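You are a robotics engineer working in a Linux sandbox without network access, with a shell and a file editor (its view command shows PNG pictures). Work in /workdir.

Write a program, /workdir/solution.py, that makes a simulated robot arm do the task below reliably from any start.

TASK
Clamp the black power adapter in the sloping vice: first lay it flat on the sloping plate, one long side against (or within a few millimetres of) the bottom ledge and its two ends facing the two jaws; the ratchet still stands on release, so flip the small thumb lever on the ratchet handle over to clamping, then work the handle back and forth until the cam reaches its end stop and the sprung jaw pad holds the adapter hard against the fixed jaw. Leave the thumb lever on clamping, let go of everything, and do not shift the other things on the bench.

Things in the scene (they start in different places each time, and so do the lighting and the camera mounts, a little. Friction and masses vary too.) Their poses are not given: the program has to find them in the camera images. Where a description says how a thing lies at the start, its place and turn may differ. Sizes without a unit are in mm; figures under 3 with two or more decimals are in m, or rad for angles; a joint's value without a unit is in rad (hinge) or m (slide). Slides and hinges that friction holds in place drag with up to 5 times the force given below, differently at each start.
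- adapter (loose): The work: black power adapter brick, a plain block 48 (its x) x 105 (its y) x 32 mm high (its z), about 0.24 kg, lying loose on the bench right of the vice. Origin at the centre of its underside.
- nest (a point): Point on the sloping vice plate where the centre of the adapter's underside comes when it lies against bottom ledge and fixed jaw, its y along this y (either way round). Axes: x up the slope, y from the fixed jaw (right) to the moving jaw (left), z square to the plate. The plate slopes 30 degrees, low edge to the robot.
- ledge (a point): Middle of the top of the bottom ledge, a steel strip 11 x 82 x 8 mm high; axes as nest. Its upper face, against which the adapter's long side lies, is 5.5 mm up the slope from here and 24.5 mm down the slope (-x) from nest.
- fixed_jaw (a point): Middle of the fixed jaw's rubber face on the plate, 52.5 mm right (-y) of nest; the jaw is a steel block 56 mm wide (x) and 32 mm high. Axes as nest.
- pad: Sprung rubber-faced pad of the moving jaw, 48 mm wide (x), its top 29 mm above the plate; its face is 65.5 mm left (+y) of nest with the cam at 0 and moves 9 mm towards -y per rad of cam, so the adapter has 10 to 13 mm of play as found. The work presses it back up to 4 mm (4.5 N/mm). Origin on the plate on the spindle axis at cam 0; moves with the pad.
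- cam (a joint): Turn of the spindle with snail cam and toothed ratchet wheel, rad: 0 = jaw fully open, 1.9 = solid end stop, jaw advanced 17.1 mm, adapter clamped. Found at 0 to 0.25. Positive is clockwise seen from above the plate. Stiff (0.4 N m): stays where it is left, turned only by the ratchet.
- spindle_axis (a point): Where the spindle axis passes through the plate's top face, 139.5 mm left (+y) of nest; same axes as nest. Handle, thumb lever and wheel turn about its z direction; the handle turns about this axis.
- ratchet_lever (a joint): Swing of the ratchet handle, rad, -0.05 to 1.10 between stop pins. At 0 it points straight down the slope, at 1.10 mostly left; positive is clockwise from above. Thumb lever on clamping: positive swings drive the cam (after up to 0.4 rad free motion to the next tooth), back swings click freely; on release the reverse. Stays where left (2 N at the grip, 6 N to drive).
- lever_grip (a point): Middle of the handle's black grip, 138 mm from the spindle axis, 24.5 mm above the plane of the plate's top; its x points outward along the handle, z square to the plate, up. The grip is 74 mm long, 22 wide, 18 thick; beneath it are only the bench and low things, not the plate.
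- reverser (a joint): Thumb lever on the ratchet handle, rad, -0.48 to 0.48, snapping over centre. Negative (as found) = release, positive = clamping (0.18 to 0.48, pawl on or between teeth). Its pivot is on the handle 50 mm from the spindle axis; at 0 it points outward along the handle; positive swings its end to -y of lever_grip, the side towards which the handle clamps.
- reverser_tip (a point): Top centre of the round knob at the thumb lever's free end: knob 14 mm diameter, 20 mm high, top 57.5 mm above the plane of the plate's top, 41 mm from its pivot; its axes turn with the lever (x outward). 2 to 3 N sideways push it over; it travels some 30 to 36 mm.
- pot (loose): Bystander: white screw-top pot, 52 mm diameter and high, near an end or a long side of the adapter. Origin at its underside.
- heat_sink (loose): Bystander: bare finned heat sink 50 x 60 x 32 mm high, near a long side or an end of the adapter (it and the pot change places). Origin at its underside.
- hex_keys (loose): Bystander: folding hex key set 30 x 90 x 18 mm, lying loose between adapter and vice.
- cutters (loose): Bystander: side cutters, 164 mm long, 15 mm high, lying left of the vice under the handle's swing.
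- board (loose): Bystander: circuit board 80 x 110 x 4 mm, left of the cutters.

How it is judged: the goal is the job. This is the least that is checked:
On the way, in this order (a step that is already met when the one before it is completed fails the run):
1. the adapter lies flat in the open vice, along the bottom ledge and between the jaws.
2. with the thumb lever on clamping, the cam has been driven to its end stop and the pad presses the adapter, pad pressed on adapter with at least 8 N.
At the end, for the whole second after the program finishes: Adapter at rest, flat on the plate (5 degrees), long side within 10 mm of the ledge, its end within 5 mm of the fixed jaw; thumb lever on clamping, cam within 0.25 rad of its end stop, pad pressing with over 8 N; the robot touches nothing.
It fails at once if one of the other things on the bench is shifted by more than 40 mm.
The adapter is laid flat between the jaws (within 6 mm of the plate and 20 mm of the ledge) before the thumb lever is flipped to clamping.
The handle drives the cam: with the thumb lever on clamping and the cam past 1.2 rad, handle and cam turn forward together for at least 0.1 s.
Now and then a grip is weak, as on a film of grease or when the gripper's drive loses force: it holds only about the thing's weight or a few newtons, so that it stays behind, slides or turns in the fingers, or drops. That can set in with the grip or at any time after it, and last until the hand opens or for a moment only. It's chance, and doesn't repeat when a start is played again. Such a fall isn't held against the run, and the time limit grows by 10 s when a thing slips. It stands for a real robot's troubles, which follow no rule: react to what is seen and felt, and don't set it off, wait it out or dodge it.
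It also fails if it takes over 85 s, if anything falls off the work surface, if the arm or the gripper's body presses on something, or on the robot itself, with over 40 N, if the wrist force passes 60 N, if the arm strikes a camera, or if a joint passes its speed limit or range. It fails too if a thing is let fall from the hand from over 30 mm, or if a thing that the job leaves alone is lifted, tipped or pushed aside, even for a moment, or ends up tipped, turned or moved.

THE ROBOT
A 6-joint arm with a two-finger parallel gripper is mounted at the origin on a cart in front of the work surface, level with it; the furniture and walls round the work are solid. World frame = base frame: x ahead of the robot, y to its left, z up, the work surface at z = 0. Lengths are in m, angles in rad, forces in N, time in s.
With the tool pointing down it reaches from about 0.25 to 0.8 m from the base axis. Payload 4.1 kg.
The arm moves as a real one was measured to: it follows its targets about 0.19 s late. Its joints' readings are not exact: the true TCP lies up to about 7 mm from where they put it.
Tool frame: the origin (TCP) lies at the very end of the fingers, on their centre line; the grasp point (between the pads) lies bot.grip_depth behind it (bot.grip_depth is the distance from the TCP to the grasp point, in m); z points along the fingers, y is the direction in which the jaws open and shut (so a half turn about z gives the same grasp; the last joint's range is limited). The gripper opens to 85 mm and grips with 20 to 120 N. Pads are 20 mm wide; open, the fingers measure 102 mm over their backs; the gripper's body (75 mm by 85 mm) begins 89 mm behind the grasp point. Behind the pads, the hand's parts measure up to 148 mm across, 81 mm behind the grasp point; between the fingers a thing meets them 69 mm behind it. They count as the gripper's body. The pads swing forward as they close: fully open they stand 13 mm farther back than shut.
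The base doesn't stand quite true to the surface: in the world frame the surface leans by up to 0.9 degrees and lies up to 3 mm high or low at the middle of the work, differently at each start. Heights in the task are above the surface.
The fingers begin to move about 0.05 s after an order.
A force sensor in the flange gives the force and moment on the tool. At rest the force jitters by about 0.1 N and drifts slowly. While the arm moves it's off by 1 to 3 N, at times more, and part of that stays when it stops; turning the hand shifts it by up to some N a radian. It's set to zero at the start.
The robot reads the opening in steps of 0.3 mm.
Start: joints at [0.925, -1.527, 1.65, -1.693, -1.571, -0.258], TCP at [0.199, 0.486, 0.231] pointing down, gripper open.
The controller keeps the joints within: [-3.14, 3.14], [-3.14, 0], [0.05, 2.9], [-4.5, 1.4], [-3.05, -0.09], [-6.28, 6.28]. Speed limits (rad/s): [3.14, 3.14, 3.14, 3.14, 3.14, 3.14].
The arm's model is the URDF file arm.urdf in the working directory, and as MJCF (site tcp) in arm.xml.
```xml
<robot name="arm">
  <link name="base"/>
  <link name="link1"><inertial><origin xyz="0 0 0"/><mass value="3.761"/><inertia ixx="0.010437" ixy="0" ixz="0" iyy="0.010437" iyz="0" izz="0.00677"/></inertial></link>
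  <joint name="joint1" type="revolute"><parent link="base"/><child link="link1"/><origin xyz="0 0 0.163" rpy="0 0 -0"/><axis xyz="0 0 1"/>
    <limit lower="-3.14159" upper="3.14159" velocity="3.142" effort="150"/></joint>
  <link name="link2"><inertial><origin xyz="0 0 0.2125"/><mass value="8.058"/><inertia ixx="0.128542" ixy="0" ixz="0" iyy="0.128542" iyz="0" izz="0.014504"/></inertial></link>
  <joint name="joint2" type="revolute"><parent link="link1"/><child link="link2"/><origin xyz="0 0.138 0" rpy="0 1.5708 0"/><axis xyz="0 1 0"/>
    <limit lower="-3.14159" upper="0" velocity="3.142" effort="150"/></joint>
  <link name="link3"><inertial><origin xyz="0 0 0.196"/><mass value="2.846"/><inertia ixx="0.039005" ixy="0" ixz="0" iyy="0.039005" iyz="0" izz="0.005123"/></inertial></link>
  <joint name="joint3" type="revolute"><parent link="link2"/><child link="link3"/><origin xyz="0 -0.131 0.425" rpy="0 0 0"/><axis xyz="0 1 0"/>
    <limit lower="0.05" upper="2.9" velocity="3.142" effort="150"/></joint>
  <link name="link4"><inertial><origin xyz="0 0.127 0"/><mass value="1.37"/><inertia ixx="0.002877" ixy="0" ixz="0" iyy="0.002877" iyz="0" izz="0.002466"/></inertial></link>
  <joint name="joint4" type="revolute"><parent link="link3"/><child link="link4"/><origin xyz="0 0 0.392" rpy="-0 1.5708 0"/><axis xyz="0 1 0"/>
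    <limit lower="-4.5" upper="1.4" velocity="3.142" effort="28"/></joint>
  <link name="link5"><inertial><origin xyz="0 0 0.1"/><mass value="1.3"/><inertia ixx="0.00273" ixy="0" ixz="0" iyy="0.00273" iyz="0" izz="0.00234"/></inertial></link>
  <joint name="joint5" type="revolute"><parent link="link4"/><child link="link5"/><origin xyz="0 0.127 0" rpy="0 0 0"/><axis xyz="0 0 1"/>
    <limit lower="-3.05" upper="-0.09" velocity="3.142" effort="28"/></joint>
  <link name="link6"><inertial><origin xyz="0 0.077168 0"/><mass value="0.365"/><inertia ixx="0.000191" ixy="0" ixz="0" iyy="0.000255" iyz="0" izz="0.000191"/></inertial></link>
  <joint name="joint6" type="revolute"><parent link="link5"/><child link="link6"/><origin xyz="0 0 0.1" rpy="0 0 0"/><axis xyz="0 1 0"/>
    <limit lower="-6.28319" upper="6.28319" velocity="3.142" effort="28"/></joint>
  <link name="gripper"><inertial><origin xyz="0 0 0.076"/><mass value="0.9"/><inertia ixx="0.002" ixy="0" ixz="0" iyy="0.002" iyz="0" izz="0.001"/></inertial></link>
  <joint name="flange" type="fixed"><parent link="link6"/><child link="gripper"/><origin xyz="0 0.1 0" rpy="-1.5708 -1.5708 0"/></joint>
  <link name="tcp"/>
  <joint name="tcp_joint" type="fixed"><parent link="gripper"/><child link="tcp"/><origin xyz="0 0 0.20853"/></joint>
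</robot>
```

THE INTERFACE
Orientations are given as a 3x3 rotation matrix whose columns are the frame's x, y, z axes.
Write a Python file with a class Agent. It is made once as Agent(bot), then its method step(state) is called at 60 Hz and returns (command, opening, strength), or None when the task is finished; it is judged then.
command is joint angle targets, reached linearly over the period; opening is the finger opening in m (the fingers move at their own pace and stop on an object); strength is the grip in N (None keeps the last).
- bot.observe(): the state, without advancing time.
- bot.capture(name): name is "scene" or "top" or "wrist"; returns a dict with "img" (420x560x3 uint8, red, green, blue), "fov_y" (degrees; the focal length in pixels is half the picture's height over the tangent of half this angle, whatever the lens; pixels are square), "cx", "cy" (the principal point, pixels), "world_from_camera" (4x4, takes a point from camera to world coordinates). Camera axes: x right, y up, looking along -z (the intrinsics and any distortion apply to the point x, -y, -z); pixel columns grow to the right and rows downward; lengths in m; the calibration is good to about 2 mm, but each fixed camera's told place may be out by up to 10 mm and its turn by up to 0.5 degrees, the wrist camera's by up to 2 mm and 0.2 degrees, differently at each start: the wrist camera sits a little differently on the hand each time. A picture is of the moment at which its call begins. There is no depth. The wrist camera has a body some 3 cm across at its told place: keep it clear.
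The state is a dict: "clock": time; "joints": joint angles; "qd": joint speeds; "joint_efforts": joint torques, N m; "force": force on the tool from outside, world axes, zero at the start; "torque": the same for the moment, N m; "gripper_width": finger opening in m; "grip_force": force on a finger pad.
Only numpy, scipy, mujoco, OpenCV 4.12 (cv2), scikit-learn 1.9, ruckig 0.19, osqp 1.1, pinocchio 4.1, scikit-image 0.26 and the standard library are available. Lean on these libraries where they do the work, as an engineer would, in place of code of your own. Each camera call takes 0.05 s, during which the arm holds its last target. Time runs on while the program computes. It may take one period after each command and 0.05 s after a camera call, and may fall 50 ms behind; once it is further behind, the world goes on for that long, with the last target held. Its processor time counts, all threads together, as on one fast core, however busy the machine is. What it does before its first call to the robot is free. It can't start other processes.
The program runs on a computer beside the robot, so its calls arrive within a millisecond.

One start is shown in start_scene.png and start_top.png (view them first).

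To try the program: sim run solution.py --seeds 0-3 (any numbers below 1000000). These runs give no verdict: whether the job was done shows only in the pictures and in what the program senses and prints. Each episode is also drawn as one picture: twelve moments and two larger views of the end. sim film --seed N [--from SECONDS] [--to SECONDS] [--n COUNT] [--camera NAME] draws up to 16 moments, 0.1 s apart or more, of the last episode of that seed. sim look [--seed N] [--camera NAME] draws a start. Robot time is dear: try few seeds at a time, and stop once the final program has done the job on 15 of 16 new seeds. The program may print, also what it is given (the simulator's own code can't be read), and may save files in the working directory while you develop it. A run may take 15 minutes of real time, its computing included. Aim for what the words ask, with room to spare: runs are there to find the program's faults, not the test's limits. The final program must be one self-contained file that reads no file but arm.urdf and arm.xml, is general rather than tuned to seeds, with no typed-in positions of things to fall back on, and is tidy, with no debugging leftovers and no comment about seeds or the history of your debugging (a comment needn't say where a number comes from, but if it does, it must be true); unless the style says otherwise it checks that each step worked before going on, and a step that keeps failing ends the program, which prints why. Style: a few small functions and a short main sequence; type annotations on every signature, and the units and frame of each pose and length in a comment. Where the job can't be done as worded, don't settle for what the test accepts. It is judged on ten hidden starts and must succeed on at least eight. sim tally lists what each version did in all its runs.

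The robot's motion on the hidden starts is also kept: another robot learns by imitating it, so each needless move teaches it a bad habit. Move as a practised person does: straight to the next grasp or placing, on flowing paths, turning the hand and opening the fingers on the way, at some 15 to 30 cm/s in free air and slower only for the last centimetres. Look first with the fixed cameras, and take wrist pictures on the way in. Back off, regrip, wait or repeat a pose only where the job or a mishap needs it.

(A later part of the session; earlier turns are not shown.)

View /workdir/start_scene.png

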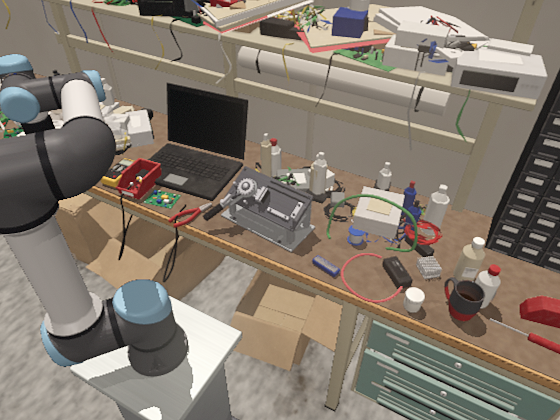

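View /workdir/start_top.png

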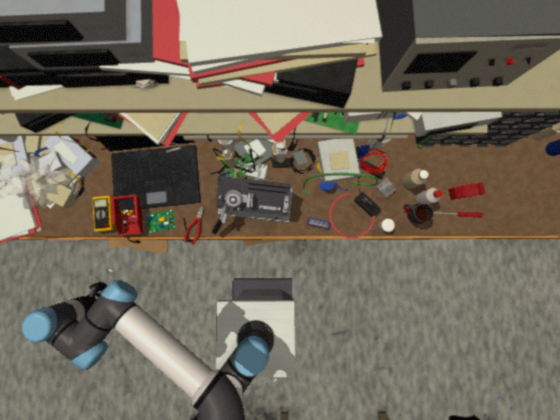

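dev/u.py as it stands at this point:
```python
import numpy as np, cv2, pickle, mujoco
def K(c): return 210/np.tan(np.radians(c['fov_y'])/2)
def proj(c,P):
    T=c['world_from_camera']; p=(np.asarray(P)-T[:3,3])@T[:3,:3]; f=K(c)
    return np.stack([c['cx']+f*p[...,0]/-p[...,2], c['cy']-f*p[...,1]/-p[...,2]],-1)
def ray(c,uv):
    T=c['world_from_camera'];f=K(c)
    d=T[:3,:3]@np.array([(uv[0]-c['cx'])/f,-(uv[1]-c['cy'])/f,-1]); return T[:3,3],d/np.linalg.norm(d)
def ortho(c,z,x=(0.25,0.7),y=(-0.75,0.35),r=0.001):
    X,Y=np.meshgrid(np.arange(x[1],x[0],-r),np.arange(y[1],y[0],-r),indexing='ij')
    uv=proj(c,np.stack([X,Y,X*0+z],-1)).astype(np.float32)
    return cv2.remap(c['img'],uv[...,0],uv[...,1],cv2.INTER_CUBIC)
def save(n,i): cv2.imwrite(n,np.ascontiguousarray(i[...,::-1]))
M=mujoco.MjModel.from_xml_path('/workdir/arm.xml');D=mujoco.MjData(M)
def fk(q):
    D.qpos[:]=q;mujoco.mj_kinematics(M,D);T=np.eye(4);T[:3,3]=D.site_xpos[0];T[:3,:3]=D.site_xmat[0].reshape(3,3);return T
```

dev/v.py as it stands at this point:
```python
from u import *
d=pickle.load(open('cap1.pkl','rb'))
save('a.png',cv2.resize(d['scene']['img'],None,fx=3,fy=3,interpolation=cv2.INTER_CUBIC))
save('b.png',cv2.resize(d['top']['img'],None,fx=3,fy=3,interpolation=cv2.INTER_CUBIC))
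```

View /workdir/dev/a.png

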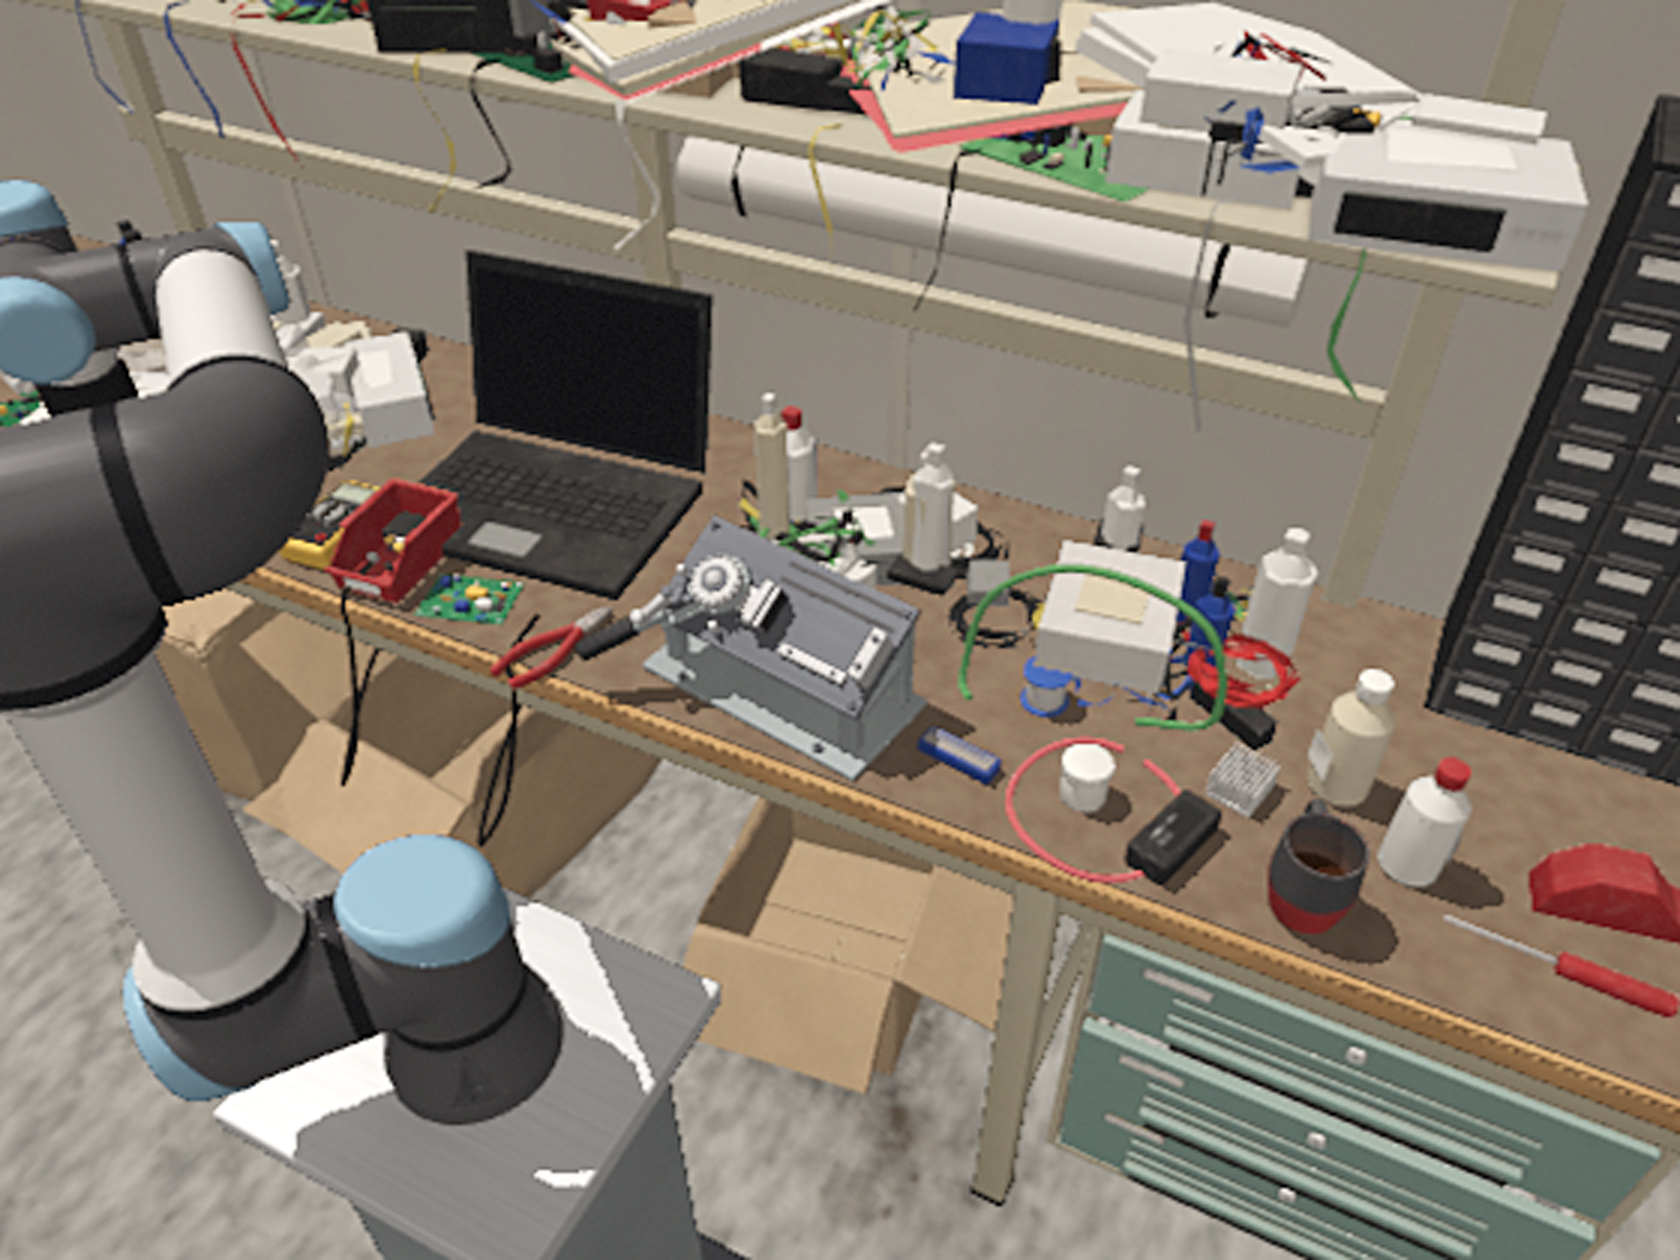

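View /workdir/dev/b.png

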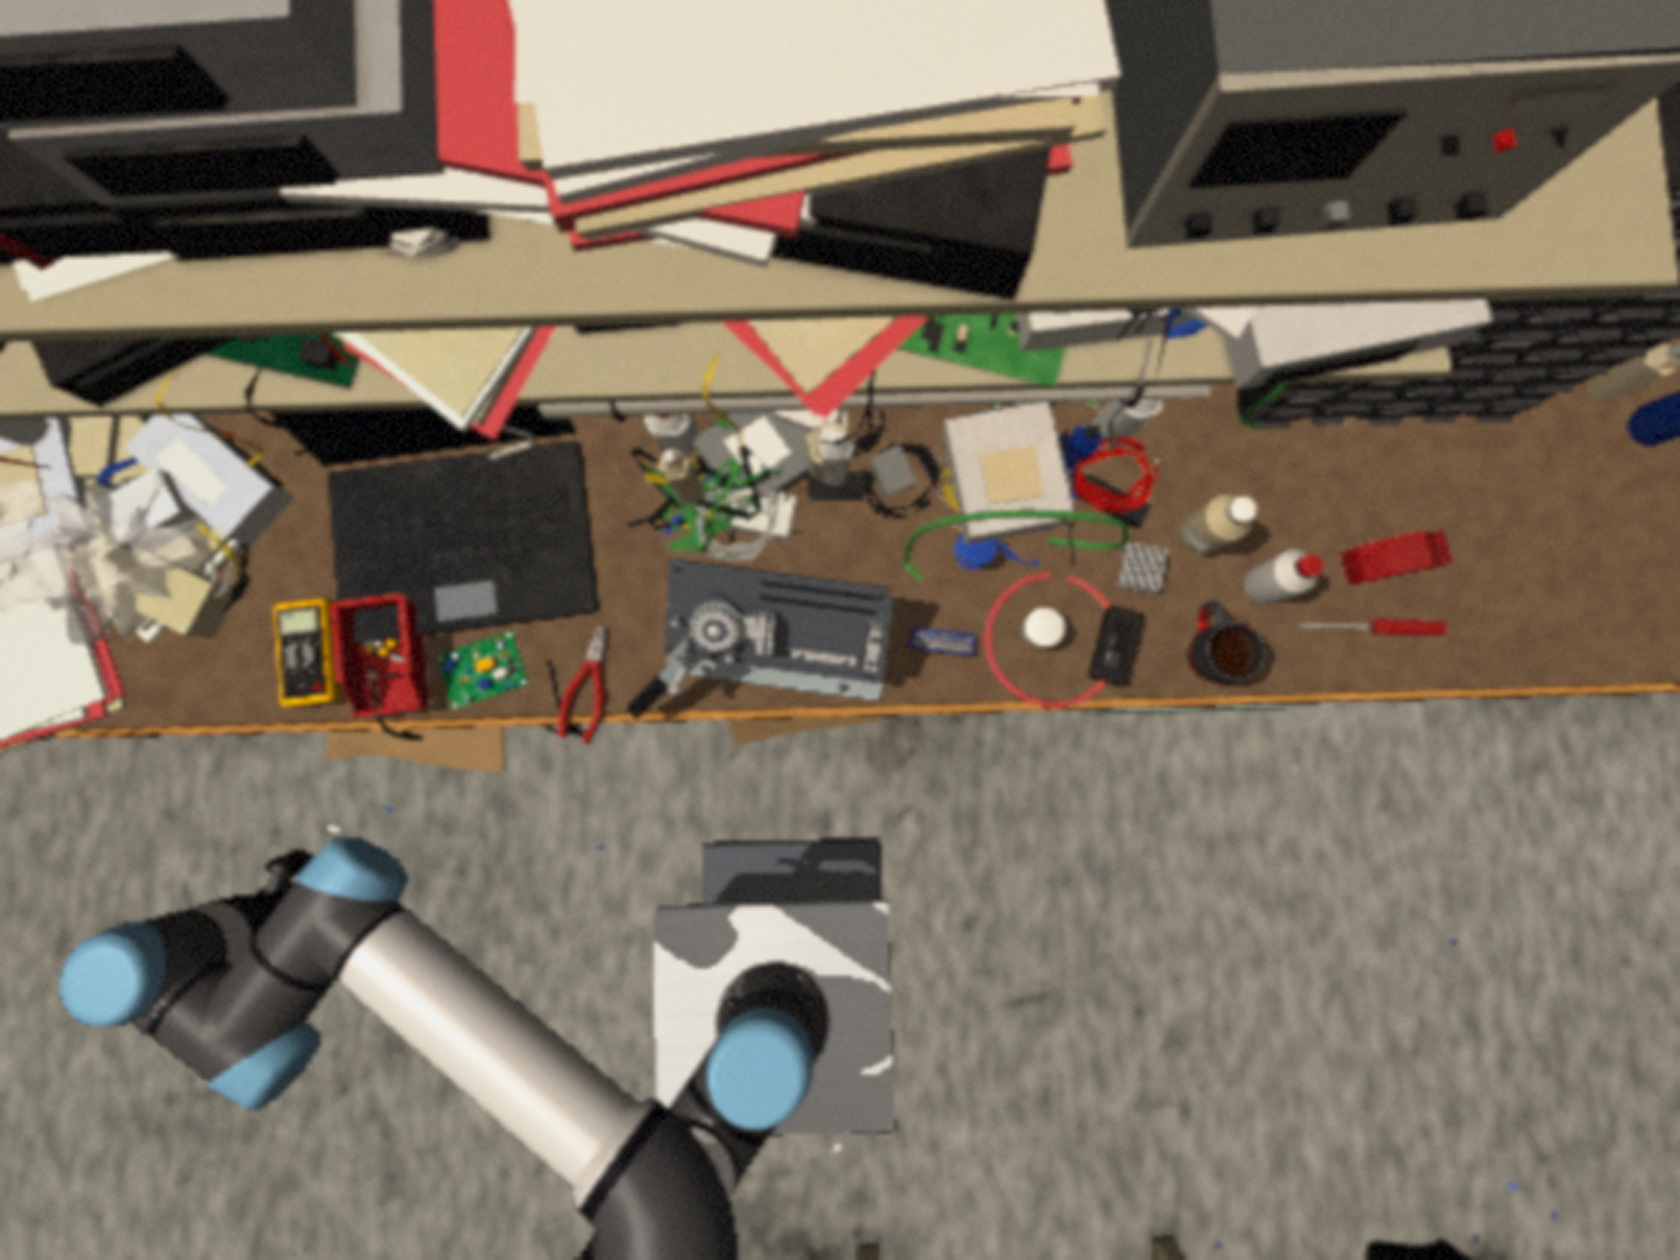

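```bash
cd /workdir/dev; cat >> u.py <<'E'
np.set_printoptions(precision=4,suppress=True,linewidth=160)
def tri(obs):
    A=np.zeros((3,3));b=np.zeros(3)
    for c,uv in obs:
        o,d=ray(c,uv);P=np.eye(3)-np.outer(d,d);A+=P;b+=P@o
    p=np.linalg.solve(A,b);return p,[np.round(proj(c,p)-uv,1) for c,uv in obs]
E
cat > v.py <<'E'
from u import *
d=pickle.load(open('cap1.pkl','rb'))
for n,a,b in [('folder',(893,148),(820,415)),('folder2',(620,98),(490,435)),('shelf',(1555,285),(1450,372)),('cap',(715,575),(715,630)),('bottle',(1375,683),(1243,509)),('bottle2',(1452,770),(1310,565)),('mug',(1323,850),(1233,655)),('green',(1080,568),(1010,514)),('pot',(1087,765),(1045,627)),('plateBL',(714,518),(670,562)),('hand',(583,652),(635,710)),('bot3',(935,450),(828,425))]:
    print(n,tri([(d['scene'],(np.array(a)-1)/3),(d['top'],(np.array(b)-1)/3)]))
E
python v.py
```

```text
folder (array([ 0.6501, -0.0881,  0.5773]), [array([ 2.6, -0.4]), array([-2.4,  1.4])])
folder2 (array([0.6401, 0.1952, 0.5827]), [array([2.9, 0.1]), array([-2.7,  1.7])])
shelf (array([ 0.6797, -0.6424,  0.5493]), [array([ 2.8, -1.2]), array([-2.6,  0.9])])
cap (array([0.5176, 0.0612, 0.1342]), [array([ 1.9, -0.1]), array([-1.4,  0.9])])
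bottle (array([ 0.6516, -0.6147,  0.1367]), [array([ 2.7, -0.6]), array([-2. ,  0.8])])
bottle2 (array([ 0.5792, -0.7002,  0.1216]), [array([ 2.9, -0.6]), array([-2. ,  0.8])])
mug (array([ 0.4705, -0.6122,  0.0773]), [array([ 2.2, -0.4]), array([-1.5,  0.6])])
green (array([ 0.6441, -0.3099,  0.1819]), [array([ 2.9, -0.5]), array([-2.2,  1.2])])
pot (array([ 0.5185, -0.3752,  0.0354]), [array([ 2.5, -0.4]), array([-1.7,  0.9])])
plateBL (array([0.6075, 0.1172, 0.1345]), [array([ 1.7, -0.1]), array([-1.3,  0.8])])
hand (array([0.4216, 0.1818, 0.052 ]), [array([ 2.1, -0. ]), array([-1.4,  1. ])])
bot3 (array([ 0.7621, -0.091 ,  0.1951]), [array([ 1.9, -0.3]), array([-1.5,  0.9])])
```

```bash
cd /workdir; cat > dev/survey.py <<'E'
import numpy as np, pickle, mujoco
from scipy.spatial.transform import Rotation as Ro
M=mujoco.MjModel.from_xml_path('arm.xml');D=mujoco.MjData(M)
def fk(q):
    D.qpos[:]=q;mujoco.mj_kinematics(M,D);return D.site_xpos[0].copy(),D.site_xmat[0].reshape(3,3).copy()
def ik(p,R,q):
    q=q.copy();J=np.zeros((6,6))
    for i in range(60):
        a,B=fk(q);mujoco.mj_comPos(M,D);mujoco.mj_jacSite(M,D,J[:3],J[3:],0)
        e=np.r_[p-a,Ro.from_matrix(R@B.T).as_rotvec()]
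        if abs(e).max()<1e-6:break
        d=np.linalg.solve(J,e);q+=d*min(1,0.3/abs(d).max())
    return q
def rz(a):return Ro.from_euler('z',a,degrees=True).as_matrix()
def ry(a):return Ro.from_euler('y',a,degrees=True).as_matrix()
DN=np.diag([1.,-1,-1])
class Agent:
    def __init__(s,bot): s.bot=bot;s.g=s.run();s.log=[]
    def step(s,st):
        s.st=st;r=next(s.g,None)
        if r: s.log.append((st,r[0]))
        return r
    def run(s):
        q=s.st['joints'].copy();V=rz(-9)@ry(-30);S=np.array([.5176,.0612,.134])-V[:,2]*.045
        views=[(S+V@[-.06,.04,.17],V@DN),(S+V@[-.05,-.07,.17],V@DN),(S+V@[-.05,-.06,.10],V@DN),(S+V@[-.03,-.15,.07],V@DN),(S+V@[0,-.14,.08],V@rz(-90)@DN),(S+V@[-.04,.03,.09],V@rz(-90)@DN),(S+V@[-.09,.08,.085],V@rz(-40)@DN),(S+[-.03,0.02,.14],rz(-30)@DN),(S+[-.02,-.15,.13],rz(0)@DN),(np.array([.48,-.45,.15]),rz(-10)@DN),(np.array([.48,-.46,.08]),rz(-10)@DN)]
        out=[]
        for p,R in views:
            q1=ik(p,R,q);n=int(60*max(.8,abs(q1-q).max()*1.6))
            for i in range(n):
                u=(i+1)/n;yield q+(q1-q)*(10*u**3-15*u**4+6*u**5),.085,40
            q=q1
            for i in range(24): yield q,.085,40
            c=s.bot.capture('wrist');c['q']=s.bot.observe()['joints'];out.append(c);print(np.round(q,2))
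        for i in range(40): yield q+[.01,0,0,0,0,0],.085,40
        pickle.dump((out,s.log),open('dev/survey.pkl','wb'))
E
sim run dev/survey.py --seeds 2; cd dev; cat > v.py <<'E'
from u import *
out,log=pickle.load(open('survey.pkl','rb'))
ims=[c['img'] for c in out]+[out[0]['img']*0]
save('a.png',np.vstack([np.hstack(ims[i:i+3]) for i in range(0,12,3)]))
q0=log[-41][0]['joints'][0]
print([round((s['joints'][0]-q0)*100,2) for s,c in log[-40:]])
print([round(s['clock'],3) for s,c in log[-43:-35]])
for s,c in log[::30]: print(round(s['clock'],2),s['force'],s['torque'],s['joints']-c)
E
python v.py
```

View /workdir/dev/a.png

```text
seed 2: ran (19.92 s)
  peaks (forces smoothed over 0.04 s; joint_speed as a share of its limit): {'wrist_N': 3.14, 'joint_speed': 0.37}
  printed:
    [ 0.03 -2.06  2.34 -2.36 -1.67  0.17]
    [-0.43 -2.23  2.39 -2.24 -1.44 -0.24]
    [-0.35 -2.02  2.47 -2.54 -1.47 -0.17]
    [-0.63 -1.93  2.46 -2.58 -1.34 -0.42]
    [-0.57 -1.89  2.37 -2.54 -1.37  1.21]
    [-0.03 -1.84  2.38 -2.63 -1.63  1.68]
    [ 0.16 -1.8   2.44 -2.71 -1.73  0.97]
    [-0.11 -1.55  1.66 -1.68 -1.57  0.41]
    [-0.43 -1.52  1.66 -1.71 -1.57 -0.43]
    [-0.96 -1.17  1.42 -1.82 -1.57 -0.78]
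    [-0.97 -1.11  1.51 -1.98 -1.57 -0.79]
seed 2 drawn, picture: /workdir/pics/film_9_2.png
1 run
[np.float64(0.0), np.float64(-0.0), np.float64(-0.0), np.float64(0.02), np.float64(0.05), np.float64(0.11), np.float64(0.18), np.float64(0.26), np.float64(0.35), np.float64(0.43), np.float64(0.5), np.float64(0.57), np.float64(0.63), np.float64(0.68), np.float64(0.73), np.float64(0.77), np.float64(0.81), np.float64(0.83), np.float64(0.86), np.float64(0.88), np.float64(0.9), np.float64(0.91), np.float64(0.93), np.float64(0.94), np.float64(0.95), np.float64(0.96), np.float64(0.96), np.float64(0.97), np.float64(0.97), np.float64(0.98), np.float64(0.98), np.float64(0.98), np.float64(0.99), np.float64(0.99), np.float64(0.99), np.float64(0.99), np.float64(0.99), np.float64(0.99), np.float64(0.99), np.float64(0.99)]
[17.85, 17.867, 17.883, 17.9, 17.967, 17.983, 18.0, 18.017]
0.0 [0. 0. 0.] [-0.0002  0.0021  0.0016] [ 0.  0. -0.  0.  0. -0.]
0.5 [-1.1706  0.5539 -0.0622] [ 0.1059  0.1516 -0.0061] [ 0.1472  0.0885 -0.1139  0.1102  0.0158 -0.0696]
1.0 [-0.938  -0.8725  1.1687] [-0.1583  0.4186 -0.0558] [ 0.1969  0.1185 -0.1528  0.1483  0.0209 -0.0937]
1.5 [-2.5244 -1.9068 -0.8236] [ 0.0828  0.8349 -0.0574] [ 0.0134  0.008  -0.0104  0.0105  0.0014 -0.0066]
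2.05 [-2.7305 -0.7745 -0.371 ] [0.2317 0.8318 0.0186] [ 0.0452  0.0165 -0.0051 -0.012  -0.0223  0.0392]
2.55 [-3.3545 -1.8144  0.1065] [ 0.0674  0.7961 -0.0739] [ 0.1271  0.0463 -0.0142 -0.0345 -0.0632  0.1107]
3.05 [-2.7368 -1.0945 -0.3962] [ 0.1621  0.8205 -0.0359] [ 0.0013  0.0005 -0.0002 -0.0004 -0.0007  0.0012]
3.6 [-3.1388 -1.4546  0.841 ] [ 0.1432  0.8234 -0.0281] [-0.0314 -0.088  -0.0328  0.1233  0.0153 -0.0275]
4.1 [-2.4602 -1.6011 -0.0406] [0.1752 0.8192 0.0177] [-0.0017 -0.0045 -0.0017  0.0068  0.0008 -0.0015]
4.65 [-2.8714 -0.7744  0.3195] [0.2505 0.8417 0.0319] [ 0.0641 -0.0213  0.0028  0.009  -0.0303  0.0568]
5.15 [-3.0671 -2.2992 -0.487 ] [ 0.0595  0.7952 -0.0845] [ 0.0393 -0.0129  0.0017  0.0056 -0.019   0.0355]
5.7 [-2.9807 -0.8785  0.22  ] [ 0.1648  0.8261 -0.0574] [ 0.0001 -0.0001  0.0001 -0.     -0.0001 -0.0007]
6.2 [-2.488  -0.8161 -0.4793] [ 0.1593  0.8224 -0.0224] [-0.0032 -0.0017  0.0044 -0.002   0.0015 -0.0832]
6.7 [-3.0951 -0.8182 -1.4292] [ 0.1627  0.8163 -0.0052] [-0.0077 -0.0042  0.0107 -0.0049  0.0036 -0.2023]
7.2 [-4.4064 -0.3174 -1.2376] [ 0.1635  0.8022 -0.0112] [-0.0085 -0.0047  0.0118 -0.0054  0.0039 -0.2231]
7.7 [-4.1676  1.0069 -1.8486] [0.1642 0.8045 0.0062] [-0.0048 -0.0027  0.0066 -0.0031  0.0022 -0.1257]
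8.2 [-4.1956  1.2331 -1.2374] [0.1394 0.8107 0.0179] [-0.0005 -0.0003  0.0007 -0.0003  0.0002 -0.0128]
8.75 [-4.3819  1.087  -1.6067] [0.1444 0.8337 0.008 ] [-0.0073 -0.0007 -0.0001  0.0013  0.0036 -0.0064]
9.25 [-3.1959  1.5372 -1.3967] [ 0.1346  0.7502 -0.0046] [-0.2055 -0.0198 -0.0034  0.0361  0.1007 -0.1794]
9.75 [-3.9052  1.1124 -1.045 ] [0.1719 0.8225 0.0241] [-0.006  -0.0007 -0.0001  0.0011  0.0032 -0.0057]
10.3 [-3.4012  0.3686 -1.3871] [ 0.1197  0.8165 -0.0016] [-0.027  -0.0058 -0.0083  0.0115  0.0132  0.1013]
10.8 [-4.1475 -0.2855 -0.4262] [0.1613 0.8367 0.0065] [-0.049  -0.0106 -0.0151  0.0211  0.0241  0.1847]
11.3 [-3.805  -0.4719 -0.3871] [ 0.1465  0.8103 -0.0247] [-0.0013 -0.0003 -0.0004  0.0006  0.0007  0.0054]
11.85 [-3.8633 -0.7679 -0.7154] [ 0.1563  0.8596 -0.0156] [ 0.0135 -0.0125  0.0391 -0.0515 -0.0077  0.028 ]
12.35 [-3.8424 -0.0595 -0.5936] [ 0.186   0.566  -0.0141] [ 0.0571 -0.0533  0.1658 -0.2194 -0.0329  0.1192]
12.85 [-2.7983  0.0868  0.6734] [ 0.0493  0.0734 -0.0197] [ 0.0358 -0.0334  0.1041 -0.1385 -0.0208  0.0752]
13.35 [-3.1004 -0.9679 -0.5517] [ 0.0167 -0.0297 -0.0317] [ 0.001  -0.0009  0.0031 -0.0043 -0.0006  0.0023]
13.9 [-2.8246 -0.2152  0.0547] [ 0.0673 -0.0161 -0.0286] [ 0.0209 -0.0022  0.0006  0.0016  0.      0.0548]
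14.4 [-2.1845 -1.4326 -0.7506] [ 0.0446 -0.0465 -0.037 ] [ 0.0848 -0.0087  0.0022  0.0064  0.      0.2225]
14.9 [-2.1044 -1.569  -0.0505] [-0.0481 -0.0034 -0.0301] [ 0.0204 -0.002   0.0005  0.0016 -0.0001  0.0547]
15.45 [-1.9277 -1.0094  0.2757] [ 0.0303 -0.0188 -0.0354] [ 0.0011 -0.0007  0.0005  0.0002 -0.      0.001 ]
15.95 [1.3264 0.0416 1.2758] [ 0.2079 -0.1726 -0.0253] [ 0.2109 -0.1379  0.0929  0.0441  0.0002  0.1399]
16.45 [-2.5534 -1.6094 -0.3854] [-0.0843  0.0416 -0.0093] [ 0.0081 -0.0053  0.004   0.0019 -0.0001  0.0062]
17.0 [-2.0265 -1.4384  0.28  ] [ 0.0501 -0.0347 -0.0439] [ 0.0023 -0.0176 -0.022   0.039  -0.      0.0022]
17.5 [-2.0695 -1.6211 -0.744 ] [ 0.0163 -0.011  -0.0203] [ 0.001  -0.0082 -0.0105  0.0194 -0.      0.0011]
18.05 [-2.4884 -1.6422  0.6401] [ 0.016   0.0026 -0.0363] [-0.0082  0.     -0.0001  0.0001 -0.0001  0.    ]
18.55 [-2.7893 -0.9448  0.1442] [ 0.0383 -0.0161 -0.0472] [-0.0001 -0.     -0.      0.      0.     -0.    ]
```

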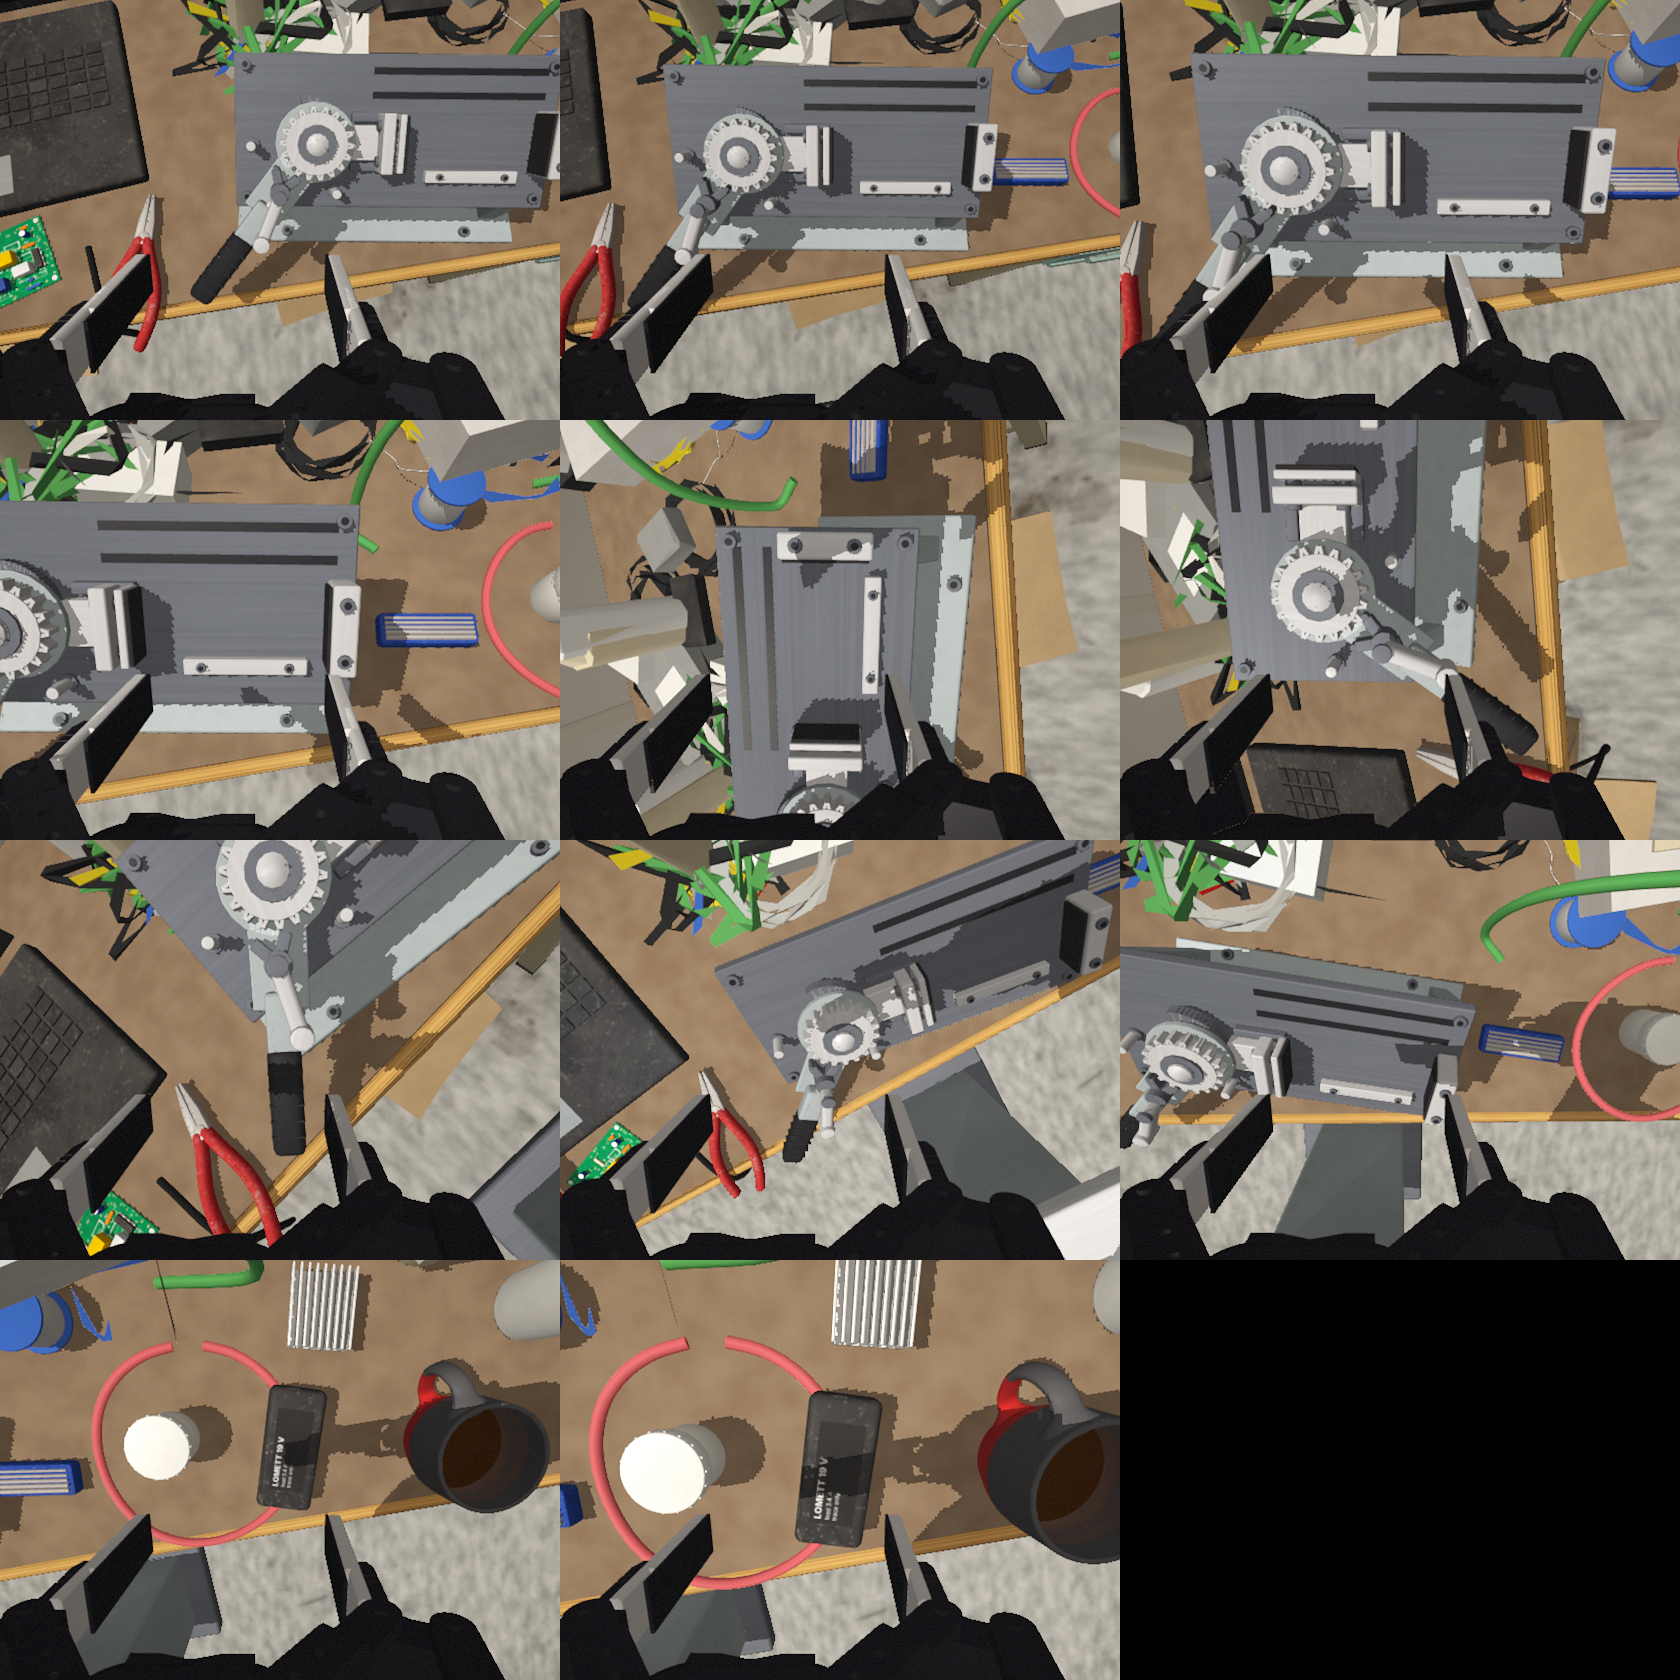

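```bash
cd /workdir/dev; cat > v.py <<'E'
from u import *
out,log=pickle.load(open('survey.pkl','rb'))
for i,n in((2,'a'),(6,'b'),(4,'c')): save(n+'.png',cv2.resize(out[i]['img'],None,fx=3,fy=3,interpolation=cv2.INTER_CUBIC))
E
python v.py
```

View /workdir/dev/a.png

View /workdir/dev/b.png

View /workdir/dev/c.png

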